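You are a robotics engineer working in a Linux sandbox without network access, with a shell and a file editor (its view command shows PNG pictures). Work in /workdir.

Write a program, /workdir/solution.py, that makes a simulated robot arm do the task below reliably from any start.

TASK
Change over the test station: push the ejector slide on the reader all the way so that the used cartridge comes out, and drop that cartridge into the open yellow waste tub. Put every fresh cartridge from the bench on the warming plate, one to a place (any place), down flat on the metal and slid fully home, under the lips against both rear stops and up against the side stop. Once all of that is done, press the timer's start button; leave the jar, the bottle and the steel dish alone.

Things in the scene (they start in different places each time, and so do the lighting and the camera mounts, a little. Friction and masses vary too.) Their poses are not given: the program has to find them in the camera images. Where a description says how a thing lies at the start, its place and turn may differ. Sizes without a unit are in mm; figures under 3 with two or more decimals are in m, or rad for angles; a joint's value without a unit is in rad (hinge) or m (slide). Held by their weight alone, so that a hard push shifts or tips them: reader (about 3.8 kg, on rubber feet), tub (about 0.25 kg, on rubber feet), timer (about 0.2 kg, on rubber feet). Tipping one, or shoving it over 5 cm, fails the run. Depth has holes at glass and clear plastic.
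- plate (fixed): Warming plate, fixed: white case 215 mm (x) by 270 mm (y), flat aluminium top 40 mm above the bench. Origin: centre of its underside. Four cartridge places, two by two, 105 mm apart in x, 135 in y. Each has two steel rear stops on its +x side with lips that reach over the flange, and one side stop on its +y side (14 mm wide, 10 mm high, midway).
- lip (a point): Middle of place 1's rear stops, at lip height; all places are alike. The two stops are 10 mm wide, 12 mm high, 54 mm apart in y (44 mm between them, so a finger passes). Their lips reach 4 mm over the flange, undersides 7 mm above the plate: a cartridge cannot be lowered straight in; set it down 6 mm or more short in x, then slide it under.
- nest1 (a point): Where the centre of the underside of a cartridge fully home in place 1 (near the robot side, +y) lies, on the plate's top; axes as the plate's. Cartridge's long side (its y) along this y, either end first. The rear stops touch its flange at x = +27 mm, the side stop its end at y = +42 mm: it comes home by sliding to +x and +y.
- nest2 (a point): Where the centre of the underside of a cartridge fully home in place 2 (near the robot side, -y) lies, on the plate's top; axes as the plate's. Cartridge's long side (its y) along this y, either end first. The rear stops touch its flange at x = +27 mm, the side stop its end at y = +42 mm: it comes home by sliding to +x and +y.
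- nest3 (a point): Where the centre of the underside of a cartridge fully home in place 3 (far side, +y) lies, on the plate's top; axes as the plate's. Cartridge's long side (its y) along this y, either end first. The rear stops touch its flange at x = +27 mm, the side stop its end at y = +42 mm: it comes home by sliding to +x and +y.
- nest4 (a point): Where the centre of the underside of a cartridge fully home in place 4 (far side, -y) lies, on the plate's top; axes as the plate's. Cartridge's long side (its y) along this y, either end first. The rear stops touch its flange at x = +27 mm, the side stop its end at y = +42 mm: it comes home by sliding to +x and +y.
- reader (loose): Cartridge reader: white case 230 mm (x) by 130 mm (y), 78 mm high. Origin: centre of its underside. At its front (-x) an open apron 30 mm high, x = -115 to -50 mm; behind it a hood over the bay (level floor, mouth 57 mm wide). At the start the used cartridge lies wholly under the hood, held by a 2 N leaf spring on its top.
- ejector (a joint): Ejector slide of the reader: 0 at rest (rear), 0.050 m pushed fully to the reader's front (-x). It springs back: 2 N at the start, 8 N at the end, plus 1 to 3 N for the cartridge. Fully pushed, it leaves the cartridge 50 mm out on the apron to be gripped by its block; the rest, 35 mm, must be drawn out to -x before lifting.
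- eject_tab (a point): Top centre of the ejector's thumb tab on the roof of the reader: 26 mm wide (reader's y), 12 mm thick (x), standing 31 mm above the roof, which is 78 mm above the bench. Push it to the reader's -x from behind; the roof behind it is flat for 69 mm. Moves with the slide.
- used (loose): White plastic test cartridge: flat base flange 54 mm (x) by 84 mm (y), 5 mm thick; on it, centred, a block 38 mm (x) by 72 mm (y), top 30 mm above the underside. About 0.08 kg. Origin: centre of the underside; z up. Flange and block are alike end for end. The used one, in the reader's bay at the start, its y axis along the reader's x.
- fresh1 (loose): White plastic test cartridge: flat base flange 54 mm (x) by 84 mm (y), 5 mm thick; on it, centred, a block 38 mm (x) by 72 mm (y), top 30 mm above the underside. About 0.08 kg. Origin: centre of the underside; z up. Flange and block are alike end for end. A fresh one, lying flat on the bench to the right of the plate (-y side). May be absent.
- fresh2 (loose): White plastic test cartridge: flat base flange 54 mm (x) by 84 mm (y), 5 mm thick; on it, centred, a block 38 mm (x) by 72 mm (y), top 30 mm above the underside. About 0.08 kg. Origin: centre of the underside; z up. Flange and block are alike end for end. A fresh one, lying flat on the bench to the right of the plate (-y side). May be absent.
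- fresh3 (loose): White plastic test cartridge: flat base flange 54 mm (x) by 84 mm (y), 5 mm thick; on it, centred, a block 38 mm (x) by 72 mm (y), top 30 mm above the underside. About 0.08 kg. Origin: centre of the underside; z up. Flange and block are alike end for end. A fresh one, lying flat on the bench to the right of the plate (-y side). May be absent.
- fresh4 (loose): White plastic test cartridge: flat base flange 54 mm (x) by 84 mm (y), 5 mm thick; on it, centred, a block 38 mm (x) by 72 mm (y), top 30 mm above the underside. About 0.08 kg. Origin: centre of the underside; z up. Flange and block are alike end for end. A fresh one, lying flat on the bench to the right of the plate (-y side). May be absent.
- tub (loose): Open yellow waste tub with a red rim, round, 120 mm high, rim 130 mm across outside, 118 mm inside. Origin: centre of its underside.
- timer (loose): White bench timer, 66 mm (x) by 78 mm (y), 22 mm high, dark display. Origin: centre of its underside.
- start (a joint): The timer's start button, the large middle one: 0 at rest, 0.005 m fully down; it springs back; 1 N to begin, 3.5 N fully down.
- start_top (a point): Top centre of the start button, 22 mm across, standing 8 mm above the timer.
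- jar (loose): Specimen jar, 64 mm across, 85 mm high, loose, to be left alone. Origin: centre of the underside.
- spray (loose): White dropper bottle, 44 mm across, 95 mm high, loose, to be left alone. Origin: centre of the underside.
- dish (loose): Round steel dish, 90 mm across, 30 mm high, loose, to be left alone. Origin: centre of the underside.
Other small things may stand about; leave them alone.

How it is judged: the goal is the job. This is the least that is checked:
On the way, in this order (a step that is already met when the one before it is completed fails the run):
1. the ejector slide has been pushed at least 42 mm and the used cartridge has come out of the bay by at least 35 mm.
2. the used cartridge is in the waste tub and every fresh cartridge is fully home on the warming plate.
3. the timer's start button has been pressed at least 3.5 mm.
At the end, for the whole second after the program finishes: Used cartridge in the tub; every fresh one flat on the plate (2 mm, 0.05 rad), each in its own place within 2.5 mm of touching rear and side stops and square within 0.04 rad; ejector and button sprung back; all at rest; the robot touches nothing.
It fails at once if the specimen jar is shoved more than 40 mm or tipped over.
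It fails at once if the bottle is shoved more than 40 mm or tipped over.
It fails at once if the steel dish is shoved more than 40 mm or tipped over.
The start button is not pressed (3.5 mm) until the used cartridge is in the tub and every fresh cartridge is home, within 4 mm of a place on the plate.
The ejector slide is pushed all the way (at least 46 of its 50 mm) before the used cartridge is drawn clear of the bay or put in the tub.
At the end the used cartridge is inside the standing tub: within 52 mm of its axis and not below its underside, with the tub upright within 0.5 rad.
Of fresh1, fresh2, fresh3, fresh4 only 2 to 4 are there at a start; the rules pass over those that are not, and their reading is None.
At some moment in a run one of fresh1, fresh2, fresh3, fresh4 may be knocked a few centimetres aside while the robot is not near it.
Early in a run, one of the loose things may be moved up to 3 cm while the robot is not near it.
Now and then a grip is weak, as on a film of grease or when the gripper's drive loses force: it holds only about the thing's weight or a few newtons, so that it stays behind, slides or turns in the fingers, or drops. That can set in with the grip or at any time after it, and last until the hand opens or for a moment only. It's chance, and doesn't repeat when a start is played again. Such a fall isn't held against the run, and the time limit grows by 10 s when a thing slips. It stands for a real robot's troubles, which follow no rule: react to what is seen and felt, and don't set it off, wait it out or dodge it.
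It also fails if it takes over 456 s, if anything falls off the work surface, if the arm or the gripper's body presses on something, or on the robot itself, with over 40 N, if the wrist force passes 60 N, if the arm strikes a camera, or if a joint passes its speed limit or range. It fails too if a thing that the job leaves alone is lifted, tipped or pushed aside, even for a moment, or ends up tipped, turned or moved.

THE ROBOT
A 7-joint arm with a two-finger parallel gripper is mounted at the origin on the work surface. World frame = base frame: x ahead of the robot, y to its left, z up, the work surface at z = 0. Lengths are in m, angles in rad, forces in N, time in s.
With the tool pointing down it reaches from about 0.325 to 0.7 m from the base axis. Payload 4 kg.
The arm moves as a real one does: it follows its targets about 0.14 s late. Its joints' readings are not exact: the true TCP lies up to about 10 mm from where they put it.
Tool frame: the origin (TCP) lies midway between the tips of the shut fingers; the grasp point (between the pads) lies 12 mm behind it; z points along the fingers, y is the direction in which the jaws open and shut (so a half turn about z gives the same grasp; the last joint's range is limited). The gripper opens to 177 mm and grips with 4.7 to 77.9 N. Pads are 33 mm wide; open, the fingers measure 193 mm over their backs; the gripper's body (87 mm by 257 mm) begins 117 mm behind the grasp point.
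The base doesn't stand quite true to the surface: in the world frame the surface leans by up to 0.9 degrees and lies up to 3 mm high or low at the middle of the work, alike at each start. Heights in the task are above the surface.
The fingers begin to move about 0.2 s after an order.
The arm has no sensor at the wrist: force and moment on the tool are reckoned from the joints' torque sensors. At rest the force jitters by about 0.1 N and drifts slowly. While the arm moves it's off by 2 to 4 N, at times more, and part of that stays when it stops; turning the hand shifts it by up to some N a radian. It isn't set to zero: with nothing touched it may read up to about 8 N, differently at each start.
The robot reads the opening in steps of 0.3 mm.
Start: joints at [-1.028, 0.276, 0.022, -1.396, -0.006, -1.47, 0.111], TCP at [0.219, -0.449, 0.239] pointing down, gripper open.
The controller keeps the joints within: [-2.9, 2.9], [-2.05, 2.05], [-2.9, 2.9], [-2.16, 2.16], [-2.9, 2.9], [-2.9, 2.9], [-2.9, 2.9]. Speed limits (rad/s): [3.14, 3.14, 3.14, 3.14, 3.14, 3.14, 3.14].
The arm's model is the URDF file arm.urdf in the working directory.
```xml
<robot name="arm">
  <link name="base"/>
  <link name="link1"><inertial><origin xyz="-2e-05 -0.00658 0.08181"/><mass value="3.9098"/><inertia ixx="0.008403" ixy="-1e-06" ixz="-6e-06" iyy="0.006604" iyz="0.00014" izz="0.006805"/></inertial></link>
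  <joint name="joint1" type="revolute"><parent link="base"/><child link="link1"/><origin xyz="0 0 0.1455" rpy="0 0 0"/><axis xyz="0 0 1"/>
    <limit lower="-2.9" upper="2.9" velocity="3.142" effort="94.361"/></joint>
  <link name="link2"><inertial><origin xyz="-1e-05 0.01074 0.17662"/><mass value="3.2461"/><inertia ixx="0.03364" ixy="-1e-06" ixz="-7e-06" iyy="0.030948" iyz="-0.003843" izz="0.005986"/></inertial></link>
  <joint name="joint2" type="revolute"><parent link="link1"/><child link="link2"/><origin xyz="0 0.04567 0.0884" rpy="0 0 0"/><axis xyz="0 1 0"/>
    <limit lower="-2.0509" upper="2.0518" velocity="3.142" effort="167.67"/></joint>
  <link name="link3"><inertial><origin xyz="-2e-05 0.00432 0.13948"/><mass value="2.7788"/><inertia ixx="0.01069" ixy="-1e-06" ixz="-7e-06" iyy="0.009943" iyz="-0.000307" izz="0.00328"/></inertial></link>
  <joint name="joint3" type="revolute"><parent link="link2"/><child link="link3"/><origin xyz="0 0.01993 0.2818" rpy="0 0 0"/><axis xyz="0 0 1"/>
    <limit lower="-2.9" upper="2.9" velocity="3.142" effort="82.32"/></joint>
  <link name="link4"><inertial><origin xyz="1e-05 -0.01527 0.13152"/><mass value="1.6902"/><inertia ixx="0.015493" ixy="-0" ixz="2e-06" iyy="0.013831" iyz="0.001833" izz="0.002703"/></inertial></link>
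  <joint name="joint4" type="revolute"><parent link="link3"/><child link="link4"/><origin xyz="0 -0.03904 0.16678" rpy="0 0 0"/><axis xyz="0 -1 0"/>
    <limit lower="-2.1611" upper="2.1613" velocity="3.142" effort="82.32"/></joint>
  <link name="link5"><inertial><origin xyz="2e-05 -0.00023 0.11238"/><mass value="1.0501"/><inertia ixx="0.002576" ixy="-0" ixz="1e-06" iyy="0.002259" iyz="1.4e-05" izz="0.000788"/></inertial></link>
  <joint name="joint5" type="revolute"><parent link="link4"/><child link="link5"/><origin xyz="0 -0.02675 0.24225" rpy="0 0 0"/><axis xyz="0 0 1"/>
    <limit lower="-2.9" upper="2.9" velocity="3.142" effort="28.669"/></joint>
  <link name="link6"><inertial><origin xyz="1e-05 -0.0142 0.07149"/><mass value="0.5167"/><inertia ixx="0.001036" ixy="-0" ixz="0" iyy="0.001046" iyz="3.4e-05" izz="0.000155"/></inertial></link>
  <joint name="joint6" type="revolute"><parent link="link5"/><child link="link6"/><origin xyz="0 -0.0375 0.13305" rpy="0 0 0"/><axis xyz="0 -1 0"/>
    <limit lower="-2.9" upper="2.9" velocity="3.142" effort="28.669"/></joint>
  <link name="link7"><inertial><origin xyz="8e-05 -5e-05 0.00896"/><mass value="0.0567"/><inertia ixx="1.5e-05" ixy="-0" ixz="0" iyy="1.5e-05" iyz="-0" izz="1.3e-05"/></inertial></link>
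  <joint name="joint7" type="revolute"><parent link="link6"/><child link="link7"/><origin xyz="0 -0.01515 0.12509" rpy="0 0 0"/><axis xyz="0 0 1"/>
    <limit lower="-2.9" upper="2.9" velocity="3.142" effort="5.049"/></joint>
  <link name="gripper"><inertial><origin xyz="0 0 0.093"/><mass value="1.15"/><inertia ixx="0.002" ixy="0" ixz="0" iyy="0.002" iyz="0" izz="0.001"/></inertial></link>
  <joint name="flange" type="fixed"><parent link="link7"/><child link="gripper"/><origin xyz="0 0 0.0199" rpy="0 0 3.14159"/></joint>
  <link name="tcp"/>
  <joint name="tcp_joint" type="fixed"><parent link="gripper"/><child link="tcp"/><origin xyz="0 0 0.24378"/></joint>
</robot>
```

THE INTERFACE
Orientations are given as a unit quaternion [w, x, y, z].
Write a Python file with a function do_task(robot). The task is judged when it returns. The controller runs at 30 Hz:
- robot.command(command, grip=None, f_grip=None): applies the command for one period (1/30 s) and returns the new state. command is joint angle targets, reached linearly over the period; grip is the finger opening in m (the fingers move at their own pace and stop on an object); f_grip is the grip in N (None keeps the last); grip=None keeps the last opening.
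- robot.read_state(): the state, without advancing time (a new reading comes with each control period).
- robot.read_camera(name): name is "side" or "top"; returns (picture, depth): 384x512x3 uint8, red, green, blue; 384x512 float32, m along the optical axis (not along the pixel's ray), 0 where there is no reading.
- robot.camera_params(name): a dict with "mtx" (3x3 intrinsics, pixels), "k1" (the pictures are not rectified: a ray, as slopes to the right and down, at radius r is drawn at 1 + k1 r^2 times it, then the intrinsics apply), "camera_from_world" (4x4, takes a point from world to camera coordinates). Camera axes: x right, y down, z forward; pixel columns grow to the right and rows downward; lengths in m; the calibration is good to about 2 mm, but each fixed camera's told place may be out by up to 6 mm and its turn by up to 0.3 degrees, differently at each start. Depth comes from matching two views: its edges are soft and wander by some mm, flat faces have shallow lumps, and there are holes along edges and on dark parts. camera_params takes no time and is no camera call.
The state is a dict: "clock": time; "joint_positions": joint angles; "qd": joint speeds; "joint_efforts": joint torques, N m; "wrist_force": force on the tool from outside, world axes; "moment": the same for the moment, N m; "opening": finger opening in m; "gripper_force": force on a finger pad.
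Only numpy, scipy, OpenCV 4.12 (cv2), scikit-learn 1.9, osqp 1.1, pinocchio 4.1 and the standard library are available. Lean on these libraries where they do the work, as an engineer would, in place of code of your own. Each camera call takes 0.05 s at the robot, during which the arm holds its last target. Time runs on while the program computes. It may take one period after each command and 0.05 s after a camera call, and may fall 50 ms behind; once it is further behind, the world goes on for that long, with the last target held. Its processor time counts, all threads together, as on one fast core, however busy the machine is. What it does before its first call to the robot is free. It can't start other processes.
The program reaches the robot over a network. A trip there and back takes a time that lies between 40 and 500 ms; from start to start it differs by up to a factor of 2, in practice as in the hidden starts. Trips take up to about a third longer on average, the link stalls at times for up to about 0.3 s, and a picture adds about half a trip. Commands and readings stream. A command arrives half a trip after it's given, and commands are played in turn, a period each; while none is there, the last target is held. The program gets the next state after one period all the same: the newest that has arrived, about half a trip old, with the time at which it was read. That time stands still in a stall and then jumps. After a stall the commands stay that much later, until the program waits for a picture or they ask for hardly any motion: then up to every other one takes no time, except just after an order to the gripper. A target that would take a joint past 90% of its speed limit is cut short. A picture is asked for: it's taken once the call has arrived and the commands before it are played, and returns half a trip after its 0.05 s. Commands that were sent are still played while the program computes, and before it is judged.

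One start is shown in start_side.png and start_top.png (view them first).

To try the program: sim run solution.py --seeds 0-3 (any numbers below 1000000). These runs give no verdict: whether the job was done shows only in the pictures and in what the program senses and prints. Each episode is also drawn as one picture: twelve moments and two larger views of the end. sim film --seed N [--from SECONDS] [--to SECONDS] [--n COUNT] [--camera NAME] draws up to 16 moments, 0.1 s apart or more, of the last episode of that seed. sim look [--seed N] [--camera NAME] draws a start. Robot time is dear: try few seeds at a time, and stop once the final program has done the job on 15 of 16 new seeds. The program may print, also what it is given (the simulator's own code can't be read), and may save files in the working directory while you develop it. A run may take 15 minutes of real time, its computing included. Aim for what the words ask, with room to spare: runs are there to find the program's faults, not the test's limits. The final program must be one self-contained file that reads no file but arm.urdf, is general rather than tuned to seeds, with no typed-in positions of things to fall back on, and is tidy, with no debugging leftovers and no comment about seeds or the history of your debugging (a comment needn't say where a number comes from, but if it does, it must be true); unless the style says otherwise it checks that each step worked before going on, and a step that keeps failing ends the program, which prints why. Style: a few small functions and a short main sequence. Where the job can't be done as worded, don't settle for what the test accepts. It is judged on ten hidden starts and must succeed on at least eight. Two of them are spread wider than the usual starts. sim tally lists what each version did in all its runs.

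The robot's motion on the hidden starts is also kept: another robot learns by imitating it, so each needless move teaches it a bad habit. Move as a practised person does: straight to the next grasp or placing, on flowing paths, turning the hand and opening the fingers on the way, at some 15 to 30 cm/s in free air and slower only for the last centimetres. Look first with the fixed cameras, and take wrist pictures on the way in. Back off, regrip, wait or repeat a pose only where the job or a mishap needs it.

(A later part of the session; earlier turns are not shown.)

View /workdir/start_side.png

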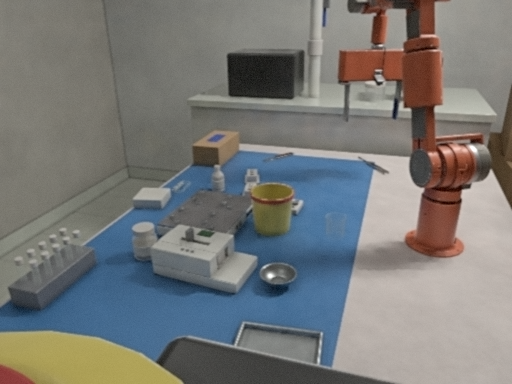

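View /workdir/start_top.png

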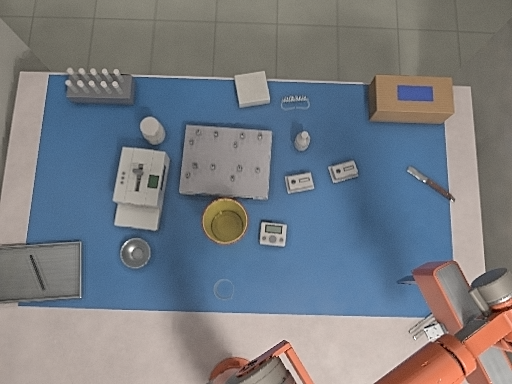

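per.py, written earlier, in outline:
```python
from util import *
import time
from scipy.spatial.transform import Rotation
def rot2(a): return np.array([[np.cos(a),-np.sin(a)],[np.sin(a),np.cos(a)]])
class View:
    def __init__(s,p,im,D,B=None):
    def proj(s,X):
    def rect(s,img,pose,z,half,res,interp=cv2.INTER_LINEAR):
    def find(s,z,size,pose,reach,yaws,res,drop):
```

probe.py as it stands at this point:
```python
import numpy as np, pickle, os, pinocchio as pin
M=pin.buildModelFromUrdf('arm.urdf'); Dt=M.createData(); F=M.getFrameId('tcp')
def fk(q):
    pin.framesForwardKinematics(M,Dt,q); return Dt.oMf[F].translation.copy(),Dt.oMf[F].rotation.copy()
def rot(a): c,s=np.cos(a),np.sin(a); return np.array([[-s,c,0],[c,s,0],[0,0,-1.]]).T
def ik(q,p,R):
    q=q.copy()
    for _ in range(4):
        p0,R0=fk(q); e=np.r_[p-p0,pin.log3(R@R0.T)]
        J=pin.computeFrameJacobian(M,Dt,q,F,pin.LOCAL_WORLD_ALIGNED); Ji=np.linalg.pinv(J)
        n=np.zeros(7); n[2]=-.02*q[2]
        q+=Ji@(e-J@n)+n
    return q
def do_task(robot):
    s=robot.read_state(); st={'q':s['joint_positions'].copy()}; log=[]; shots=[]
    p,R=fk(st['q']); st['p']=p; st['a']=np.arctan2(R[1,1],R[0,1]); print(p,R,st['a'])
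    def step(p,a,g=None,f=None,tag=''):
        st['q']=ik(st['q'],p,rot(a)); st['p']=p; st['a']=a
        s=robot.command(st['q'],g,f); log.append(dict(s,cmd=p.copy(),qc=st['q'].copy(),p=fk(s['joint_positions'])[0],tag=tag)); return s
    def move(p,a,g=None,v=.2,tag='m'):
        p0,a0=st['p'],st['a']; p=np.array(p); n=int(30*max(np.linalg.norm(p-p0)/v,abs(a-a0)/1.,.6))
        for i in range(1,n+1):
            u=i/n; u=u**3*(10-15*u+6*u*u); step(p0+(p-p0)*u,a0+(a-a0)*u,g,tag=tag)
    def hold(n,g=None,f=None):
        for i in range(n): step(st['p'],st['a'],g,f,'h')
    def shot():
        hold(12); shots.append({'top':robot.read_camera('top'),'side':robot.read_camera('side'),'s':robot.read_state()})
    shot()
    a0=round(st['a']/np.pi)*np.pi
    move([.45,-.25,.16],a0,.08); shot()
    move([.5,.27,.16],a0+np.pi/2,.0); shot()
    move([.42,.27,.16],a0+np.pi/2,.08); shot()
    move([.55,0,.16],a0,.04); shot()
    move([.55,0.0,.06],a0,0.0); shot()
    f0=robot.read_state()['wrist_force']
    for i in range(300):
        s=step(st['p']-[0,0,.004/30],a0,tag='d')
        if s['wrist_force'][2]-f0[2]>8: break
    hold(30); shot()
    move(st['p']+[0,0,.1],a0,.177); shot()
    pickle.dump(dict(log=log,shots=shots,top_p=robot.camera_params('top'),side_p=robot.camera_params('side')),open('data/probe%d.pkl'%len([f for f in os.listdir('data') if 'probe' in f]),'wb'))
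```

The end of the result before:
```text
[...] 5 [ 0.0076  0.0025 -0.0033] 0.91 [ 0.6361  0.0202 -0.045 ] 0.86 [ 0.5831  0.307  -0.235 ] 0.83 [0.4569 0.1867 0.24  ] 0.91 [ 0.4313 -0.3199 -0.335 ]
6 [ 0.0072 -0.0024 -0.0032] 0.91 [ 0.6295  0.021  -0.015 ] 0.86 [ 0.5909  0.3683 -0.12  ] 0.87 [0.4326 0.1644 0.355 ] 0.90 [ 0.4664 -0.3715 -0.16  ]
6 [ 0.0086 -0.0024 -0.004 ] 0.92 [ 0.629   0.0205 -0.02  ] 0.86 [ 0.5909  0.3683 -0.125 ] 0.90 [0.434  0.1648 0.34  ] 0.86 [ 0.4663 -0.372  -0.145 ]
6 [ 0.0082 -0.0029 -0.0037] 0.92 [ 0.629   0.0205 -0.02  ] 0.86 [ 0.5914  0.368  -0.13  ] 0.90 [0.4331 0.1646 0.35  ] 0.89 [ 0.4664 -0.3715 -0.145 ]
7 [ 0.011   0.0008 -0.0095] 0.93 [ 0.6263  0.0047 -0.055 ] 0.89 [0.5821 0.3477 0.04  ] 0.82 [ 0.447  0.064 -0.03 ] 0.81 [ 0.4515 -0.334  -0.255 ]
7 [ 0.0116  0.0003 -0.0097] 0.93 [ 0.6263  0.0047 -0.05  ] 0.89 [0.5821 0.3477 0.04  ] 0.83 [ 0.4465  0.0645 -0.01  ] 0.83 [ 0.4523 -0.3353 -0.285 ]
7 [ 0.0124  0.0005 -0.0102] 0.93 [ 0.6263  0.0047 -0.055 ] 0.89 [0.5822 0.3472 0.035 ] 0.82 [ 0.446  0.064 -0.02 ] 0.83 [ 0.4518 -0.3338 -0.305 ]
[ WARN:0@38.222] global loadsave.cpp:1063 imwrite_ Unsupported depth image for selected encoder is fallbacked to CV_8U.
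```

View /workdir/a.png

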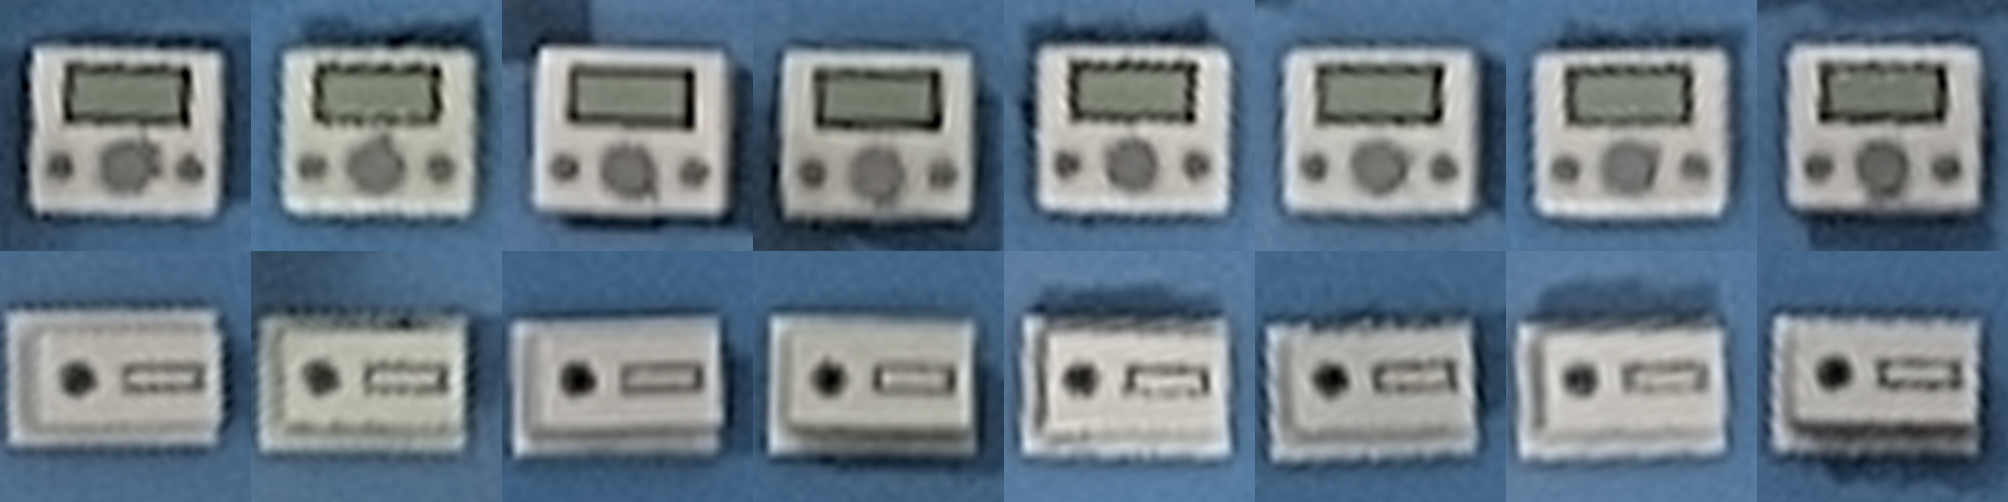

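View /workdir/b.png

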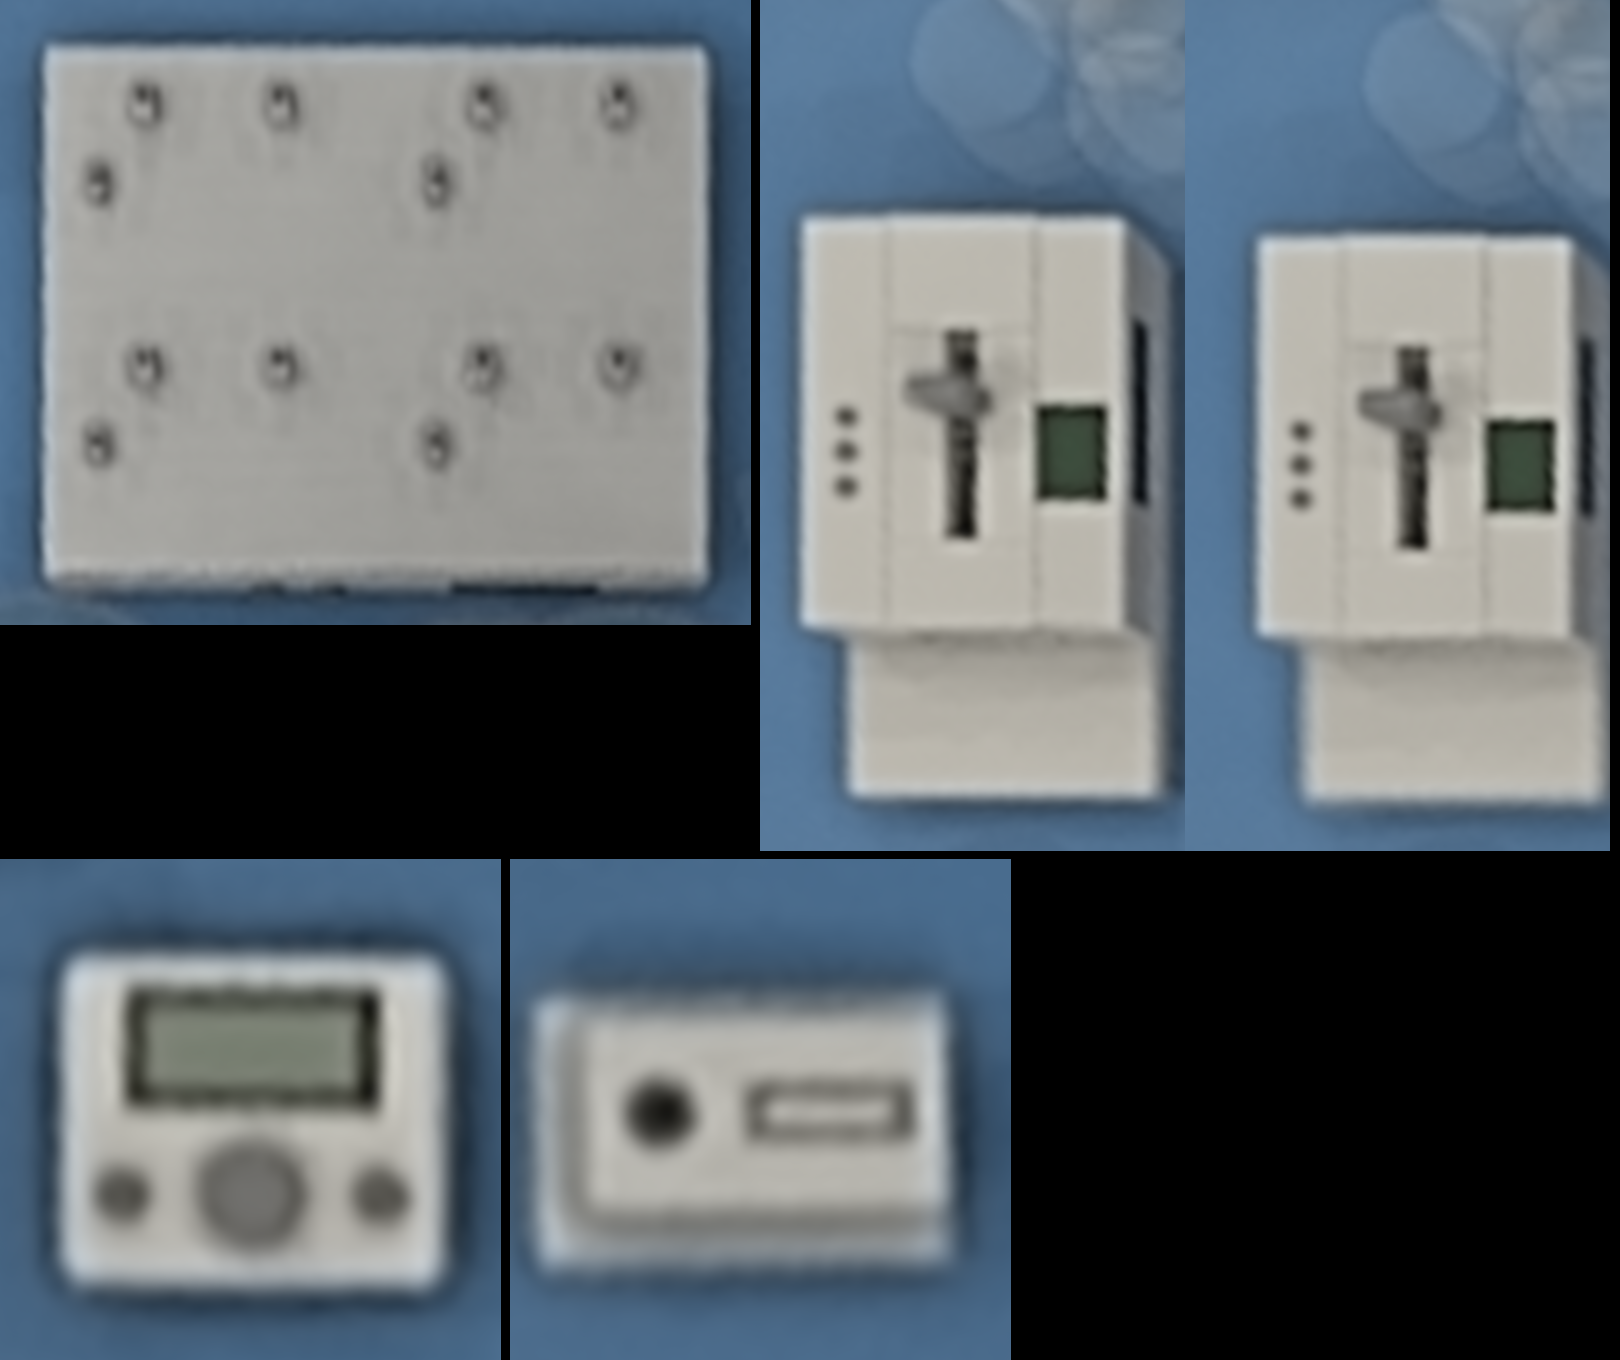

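```bash
cd /workdir; cat > t.py <<'E'
from per import *
from probe import *
np.set_printoptions(precision=4,suppress=True,linewidth=200)
d=pickle.load(open('data/probe0.pkl','rb')); L=d['log']
a=[l for l in L if 17.9<l['clock']<18.7]; b=[l for l in L if 16<l['clock']<16.9]
dq=np.mean([l['qc']-l['joint_positions'] for l in a],0); dt=np.mean([l['joint_efforts'] for l in a],0)-np.mean([l['joint_efforts'] for l in b],0)
print(dq*1e3,dt,dt/dq)
q=a[0]['joint_positions'];J=pin.computeFrameJacobian(M,Dt,q,F,pin.LOCAL_WORLD_ALIGNED); print(q,J@dq, J[:3].T@[-2.9,-1.2,15])
B=View(d['top_p'],*d['shots'][0]['top']).B; out=[]
for s in d['shots']:
    v=View(d['top_p'],*s['top'],B); p,R=fk(s['s']['joint_positions']); p=(p-B[:3,3])@B[:3,:3]; R=B[:3,:3].T@R
    top=p-.24*R[:,2]; yaw=np.arctan2(R[1,1],R[0,1])-np.pi/2
    h=v.rect(v.H,np.r_[top[:2],yaw],top[2],(.015,.11),.002); z=np.median(h[abs(h-top[2])<.02])
    print(p,z-p[2])
    out.append(v.rect(v.im,np.r_[top[:2],yaw],z,(.05,.15),.0004,cv2.INTER_CUBIC)[...,::-1])
cv2.imwrite('a.png',np.vstack([np.hstack(out[i:i+2]) for i in range(0,8,2)]))
E
python t.py
```

View /workdir/a.png

```text
[-2.3218  3.0308  1.1891 -3.029   1.7596  5.9712 -0.1166] [ 0.8233  5.9914  1.8726 -2.8992  1.0759  1.1539 -0.0917] [-354.5779 1976.8022 1574.7448  957.1499  611.435   193.2364  786.8982]
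[ 0.0988  0.5155 -0.0017 -1.572  -0.0013 -1.0539  1.6669] [-0.     -0.     -0.0028  0.0021  0.0003 -0.002 ] [-0.66   -7.6581 -1.7143  3.1713 -0.9262 -1.1669  0.    ]
[ 0.2247 -0.4479  0.2392] 0.24362579395696743
[ 0.4512 -0.2495  0.1607] 0.24447694584817511
[0.5014 0.2703 0.1587] 0.24373854864884495
[0.422  0.2706 0.1593] 0.24482102774149522
[0.5511 0.0005 0.1592] 0.24392651062660867
[0.5505 0.0002 0.0592] 0.24537831031176344
[0.5504 0.0002 0.0493] 0.24406269550344592
[0.5512 0.0002 0.1465] 0.24316838636987884
```

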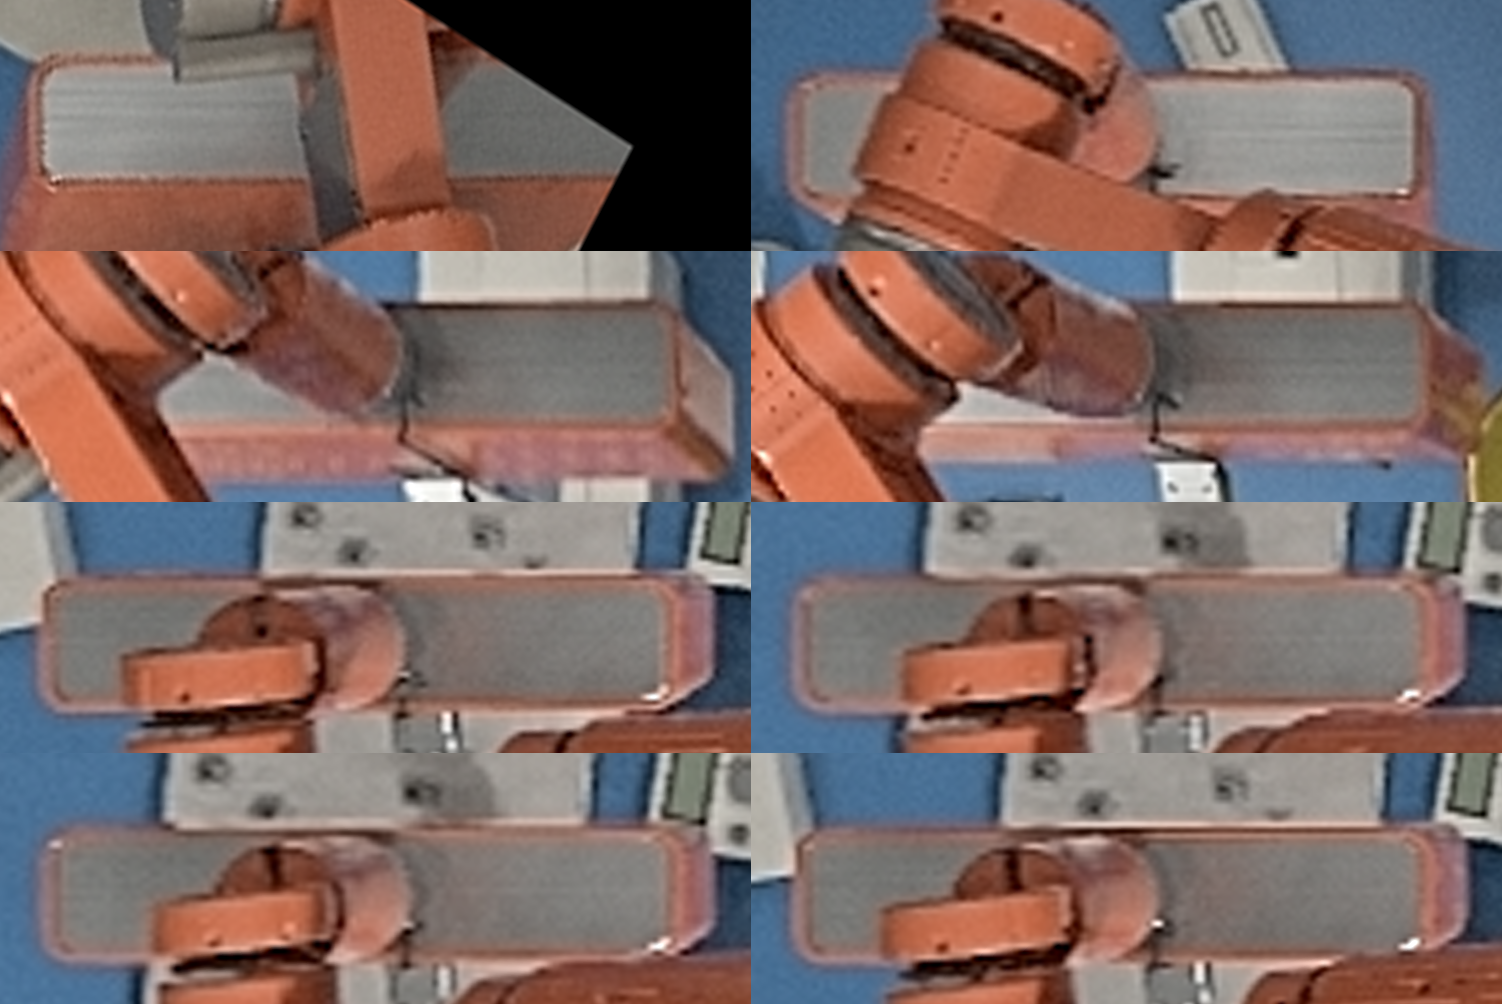

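```bash
cd /workdir; python - <<'E'
s=open('probe.py').read()
a=s.index("    shot()\n    a0"); b=s.index("    pickle.dump")
s=s[:a]+'''    a0=-np.pi
    def push(d,n):
        hold(15); f0=robot.read_state()['wrist_force']; d=np.array(d,float)
        for i in range(n):
            s=step(st['p']+d*.008/30,st['a'],tag='d')
            if -(s['wrist_force']-f0)@d>12: break
        hold(25); move(st['p']-d*.025,st['a']); 
    move([.49,-.02,.14],a0+np.pi/2,.0); move([.49,-.02,.14],a0-.1,0.)
    move([.495,-.035,.14],a0-.1); move([.495,-.035,.028],a0-.1,v=.1); push([1,-.1,0],150)
    move(st['p']*[1,1,0]+[0,0,.1],a0-.1); move([.63,-.16,.1],a0-.1); move([.63,-.16,.025],a0-.1,v=.1); push([.1,1,0],200)
    move(st['p']*[1,1,0]+[0,0,.1],a0-.1)
'''+s[b:]
s=s.replace("move([.49,-.02,.14],a0+np.pi/2,.0); ","")
open('probe2.py','w').write(s)
E
sim run probe2.py --seeds 0-0; python -c "
import pickle,numpy as np
np.set_printoptions(precision=2,suppress=True,linewidth=200)
d=pickle.load(open('data/probe1.pkl','rb'))
L=d['log']
for l in L[::4]:
  if l['tag']!='m':print(l['tag'],round(l['clock'],2),l['cmd']*1e3,(l['p']-l['cmd'])*1e3,l['wrist_force'].round(1),round(l['opening'],4),round(l['gripper_force'],1),(l['qc']-l['joint_positions'])*1e3)
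"
```

```text
seed 0: ran (16.86 s)
  peaks (forces smoothed over 0.04 s; joint_speed as a share of its limit): {'wrist_N': 28.11, 'joint_speed': 0.41}
  printed:
    [ 0.22271131 -0.44857916  0.23616814] [[ 0.44288145 -0.89657891  0.00150922]
     [-0.89657623 -0.44287387  0.00371392]
     [-0.00266143 -0.00299796 -0.99999196]] -2.682788932780401
seed 0 drawn, picture: /workdir/pics/film_10_0.png
1 run
h 4.19 [495. -35.  28.] [ 0.89  0.17 26.06] [ 3.1  2.6 -5.9] 0.0005 0.0 [  2.74  32.73  -3.76 -32.39   1.26  64.83  -1.3 ]
h 4.29 [495. -35.  28.] [ 0.68  0.17 13.45] [ 3.6  2.4 -6. ] 0.0005 0.0 [  2.09  16.95  -2.93 -16.91   1.05  33.91  -1.11]
h 4.46 [495. -35.  28.] [0.3  0.07 2.7 ] [ 4.2  1.9 -5.1] 0.0005 0.0 [ 1.32  3.35 -1.82 -3.63  0.81  7.06 -0.78]
h 4.6 [495. -35.  28.] [0.35 0.02 0.72] [ 3.5  2.1 -4.5] 0.0005 0.0 [ 0.96  0.96 -1.3  -0.93  0.69  1.36 -0.6 ]
d 4.72 [495.53 -35.05  28.  ] [-0.25  0.06  0.36] [ 3.1  2.3 -4.4] 0.0005 0.0 [ 0.51  1.54 -0.9   1.26  0.49 -0.3  -0.57]
d 4.86 [496.6  -35.16  28.  ] [-1.43  0.17  0.18] [ 3.   2.  -4.9] 0.0005 0.0 [-0.22  3.24 -0.31  4.67  0.17 -1.82 -0.58]
d 4.97 [497.67 -35.27  28.  ] [-2.57  0.27  0.1 ] [ 2.9  2.2 -5. ] 0.0005 0.0 [-0.79  5.04  0.08  7.91 -0.04 -3.11 -0.69]
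d 5.12 [498.73 -35.37  28.  ] [-3.89  0.34 -0.49] [ 3.   1.9 -4.9] 0.0005 0.0 [-1.19  5.78  0.3  11.12 -0.15 -4.38 -0.71]
d 5.26 [499.8  -35.48  28.  ] [-4.87  0.44 -1.13] [ 2.6  1.2 -4.3] 0.0005 0.0 [-1.53  5.85  0.39 13.36 -0.21 -5.34 -0.73]
d 5.39 [500.87 -35.59  28.  ] [-3.67  0.64 -0.61] [ 3.4  2.8 -4.9] 0.0005 0.0 [-1.88  5.94  0.46 11.8  -0.25 -5.9  -0.75]
d 5.49 [501.93 -35.69  28.  ] [-3.77  0.78 -0.37] [ 3.5  1.8 -5.3] 0.0005 0.0 [-2.21  6.44  0.52 11.85 -0.29 -5.44 -0.82]
d 5.67 [503.  -35.8  28. ] [-4.2  0.9 -0.2] [ 3.4  2.2 -5.6] 0.0005 0.2 [-2.49  5.81  0.57 10.26 -0.35 -2.12 -0.76]
d 5.79 [504.07 -35.91  28.  ] [-5.22  0.9  -0.19] [ 1.2  2.2 -3.6] 0.0005 1.2 [-2.63  6.05  0.66 10.69 -0.38 -0.04 -0.92]
d 5.91 [505.13 -36.01  28.  ] [-6.25  1.   -0.22] [-2.4  2.6  0. ] 0.0005 3.1 [-2.94  6.66  0.74 11.8  -0.45  1.2  -0.92]
d 6.03 [506.2  -36.12  28.  ] [-7.3   1.09 -0.22] [-4.5  3.3  2.2] 0.0005 4.3 [-3.2   7.24  0.8  12.79 -0.53  2.68 -0.97]
d 6.2 [507.27 -36.23  28.  ] [-8.35  1.18 -0.22] [-6.7  3.8  5. ] 0.0005 5.7 [-3.47  7.08  0.85 12.57 -0.6   5.66 -0.94]
d 6.33 [508.33 -36.33  28.  ] [-9.41  1.28 -0.22] [-8.7  4.2  7.1] 0.0005 6.7 [-3.62  7.53  0.89 13.33 -0.86  7.42 -0.96]
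h 6.46 [508.6  -36.36  28.  ] [-9.67  1.3  -0.22] [-10.7   4.6   9.6] 0.0005 7.8 [-3.25  6.46  0.57 11.53 -0.96 10.35 -0.92]
h 6.59 [508.6  -36.36  28.  ] [-9.66  1.29 -0.22] [-12.9   5.1  12.1] 0.0005 8.9 [-2.79  4.91  0.19  8.93 -1.02 13.62 -0.85]
h 6.73 [508.6  -36.36  28.  ] [-9.66  1.28 -0.22] [-14.5   5.5  14.1] 0.0005 9.9 [-2.41  3.44 -0.12  6.49 -1.05 16.67 -0.74]
h 6.85 [508.6  -36.36  28.  ] [-9.65  1.29 -0.21] [-15.3   5.5  14.4] 0.0005 10.1 [-2.19  3.03 -0.4   5.79 -0.94 17.61 -0.69]
h 6.99 [508.6  -36.36  28.  ] [-9.66  1.28 -0.21] [-15.5   5.9  14.6] 0.0005 10.2 [-2.01  2.91 -0.48  5.56 -1.07 17.88 -0.59]
h 7.12 [508.6  -36.36  28.  ] [-9.65  1.28 -0.21] [-15.7   6.   14.6] 0.0005 10.2 [-1.88  2.89 -0.47  5.5  -1.29 17.93 -0.52]
h 10.16 [ 630. -160.   25.] [ 1.73  0.2  27.68] [ 3.4  2.1 -5.2] 0.0005 0.0 [  5.07  25.29 -10.82 -33.69   7.23  56.38  -3.32]
h 10.32 [ 630. -160.   25.] [1.12 1.18 7.48] [ 3.3  2.  -5.2] 0.0005 0.0 [ 1.72  7.2  -6.71 -9.02  4.52 15.44 -2.12]
h 10.46 [ 630. -160.   25.] [0.71 0.51 1.76] [ 3.8  3.3 -5.9] 0.0005 0.0 [ 1.51  2.08 -4.6  -1.75  3.46  2.99 -1.74]
d 10.57 [ 630.03 -159.73   25.  ] [ 0.56 -0.11  0.86] [ 3.4  2.9 -5.1] 0.0005 0.0 [ 2.11  1.32 -3.96 -0.5   3.08  0.72 -1.26]
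d 10.72 [ 630.13 -158.67   25.  ] [ 0.19 -1.35  0.41] [ 3.6  2.6 -4.4] 0.0005 0.0 [ 3.67  0.56 -3.14 -0.53  2.41  0.31  0.66]
d 10.85 [ 630.24 -157.6    25.  ] [-0.08 -2.44  0.21] [ 3.4  3.  -4.1] 0.0005 0.0 [ 5.25  0.   -2.82 -0.96  2.13  0.54  2.42]
d 10.99 [ 630.35 -156.53   25.  ] [-0.23 -3.17  0.13] [ 3.8  2.9 -5.1] 0.0005 0.0 [ 6.13 -0.4  -2.35 -1.42  1.82  0.8   3.84]
d 11.12 [ 630.45 -155.47   25.  ] [-0.29 -3.22 -0.02] [ 3.   2.  -5.6] 0.0005 0.0 [ 6.14 -0.64 -2.09 -1.41  1.53  0.74  5.19]
d 11.26 [ 630.56 -154.4    25.  ] [-0.36 -3.21 -0.14] [ 2.3  1.7 -5.8] 0.0005 0.0 [ 5.98 -0.84 -1.81 -1.43  1.31  0.77  4.83]
d 11.38 [ 630.67 -153.33   25.  ] [-0.4  -3.27 -0.25] [ 2.1  2.3 -5.6] 0.0005 0.0 [ 5.97 -1.08 -1.59 -1.51  1.16  0.8   4.77]
d 11.53 [ 630.77 -152.27   25.  ] [-0.44 -3.21 -0.4 ] [ 2.9  2.4 -5.7] 0.0005 0.0 [ 5.74 -1.33 -1.33 -1.52  0.98  0.79  4.61]
d 11.63 [ 630.88 -151.2    25.  ] [-0.5  -3.41 -0.52] [ 2.9  2.3 -5.1] 0.0005 0.0 [ 6.   -1.58 -1.23 -1.63  0.9   0.85  4.89]
d 11.8 [ 630.99 -150.13   25.  ] [-0.54 -3.14 -0.7 ] [ 4.4  2.3 -5.5] 0.0005 0.0 [ 5.45 -1.84 -0.95 -1.53  0.7   0.78  4.55]
d 11.91 [ 631.09 -149.07   25.  ] [-0.6  -3.34 -0.83] [ 4.7  2.1 -5.7] 0.0005 0.0 [ 5.73 -2.1  -0.88 -1.64  0.65  0.83  4.86]
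d 12.07 [ 631.2 -148.    25. ] [-0.65 -3.13 -1.03] [ 4.5  1.6 -6.2] 0.0005 0.0 [ 5.32 -2.36 -0.7  -1.55  0.52  0.78  4.62]
d 12.14 [ 631.31 -146.93   25.  ] [-0.72 -3.59 -1.12] [ 4.2  1.8 -5.7] 0.0005 0.0 [ 6.06 -2.62 -0.72 -1.78  0.53  0.88  5.33]
d 12.32 [ 631.41 -145.87   25.  ] [-0.85 -3.95 -1.28] [ 3.6  2.6 -5.5] 0.0005 0.0 [ 6.3  -2.88 -0.37 -1.71  0.52  0.72  4.89]
d 12.46 [ 631.52 -144.8    25.  ] [-1.14 -4.98 -1.21] [ 3.2  2.3 -5.8] 0.0005 0.2 [ 8.07 -2.65 -0.49 -1.51  0.52  0.74  4.84]
d 12.58 [ 631.63 -143.73   25.  ] [-1.29 -5.99 -0.91] [ 4.5  0.3 -7.4] 0.0005 1.2 [ 8.3  -2.25  0.61 -1.27  1.05  0.39  5.09]
d 12.7 [ 631.73 -142.67   25.  ] [-1.38 -7.03 -0.61] [ 4.  -1.8 -8.6] 0.0005 2.3 [ 7.87 -2.02  0.98 -1.19  4.13  0.4   5.43]
d 12.86 [ 631.84 -141.6    25.  ] [-1.59 -8.09 -0.21] [ 4.7 -2.6 -9.6] 0.0005 2.4 [ 6.94 -1.72  3.79 -1.17  3.99  0.17  5.04]
d 12.97 [ 631.95 -140.53   25.  ] [-1.85 -9.15  0.31] [ 4.6 -3.4 -9.1] 0.0005 2.4 [ 6.59 -1.35  6.73 -1.48  2.56  0.4   5.34]
d 13.12 [ 632.05 -139.47   25.  ] [ -1.98 -10.13   0.5 ] [ 4.7 -6.9 -9.9] 0.0005 4.4 [ 7.09 -1.19  7.71 -1.44  2.75  0.15  6.73]
d 13.27 [ 632.16 -138.4    25.  ] [ -2.08 -11.17   0.51] [  4.4  -9.3 -10.3] 0.0005 5.3 [ 8.23 -1.21  7.8  -1.4   3.45 -0.15  7.45]
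h 13.36 [ 632.16 -138.4    25.  ] [ -2.08 -11.15   0.53] [  3.9 -10.2 -10.2] 0.0005 5.8 [ 7.7  -1.08  7.86 -1.06  4.26 -0.44  6.38]
h 13.53 [ 632.16 -138.4    25.  ] [ -2.08 -11.13   0.56] [  3.4 -11.5 -10.7] 0.0005 6.8 [ 6.63 -0.82  8.   -0.42  5.89 -0.98  4.34]
h 13.66 [ 632.16 -138.4    25.  ] [ -2.08 -11.12   0.58] [  3.7 -12.8 -10.9] 0.0005 7.2 [ 6.09 -0.69  8.08 -0.08  6.7  -1.28  3.24]
h 13.79 [ 632.16 -138.4    25.  ] [ -2.09 -11.12   0.58] [  3.8 -12.6 -11.1] 0.0005 7.1 [ 5.9  -0.66  8.29  0.02  6.7  -1.4   2.87]
h 13.91 [ 632.16 -138.4    25.  ] [ -2.09 -11.12   0.58] [  3.8 -12.5 -10.8] 0.0005 7.1 [ 5.88 -0.66  8.31  0.04  6.7  -1.42  2.81]
h 14.05 [ 632.16 -138.4    25.  ] [ -2.09 -11.12   0.58] [  3.7 -12.4 -10.9] 0.0005 7.1 [ 5.88 -0.66  8.31  0.04  6.7  -1.42  2.81]
```

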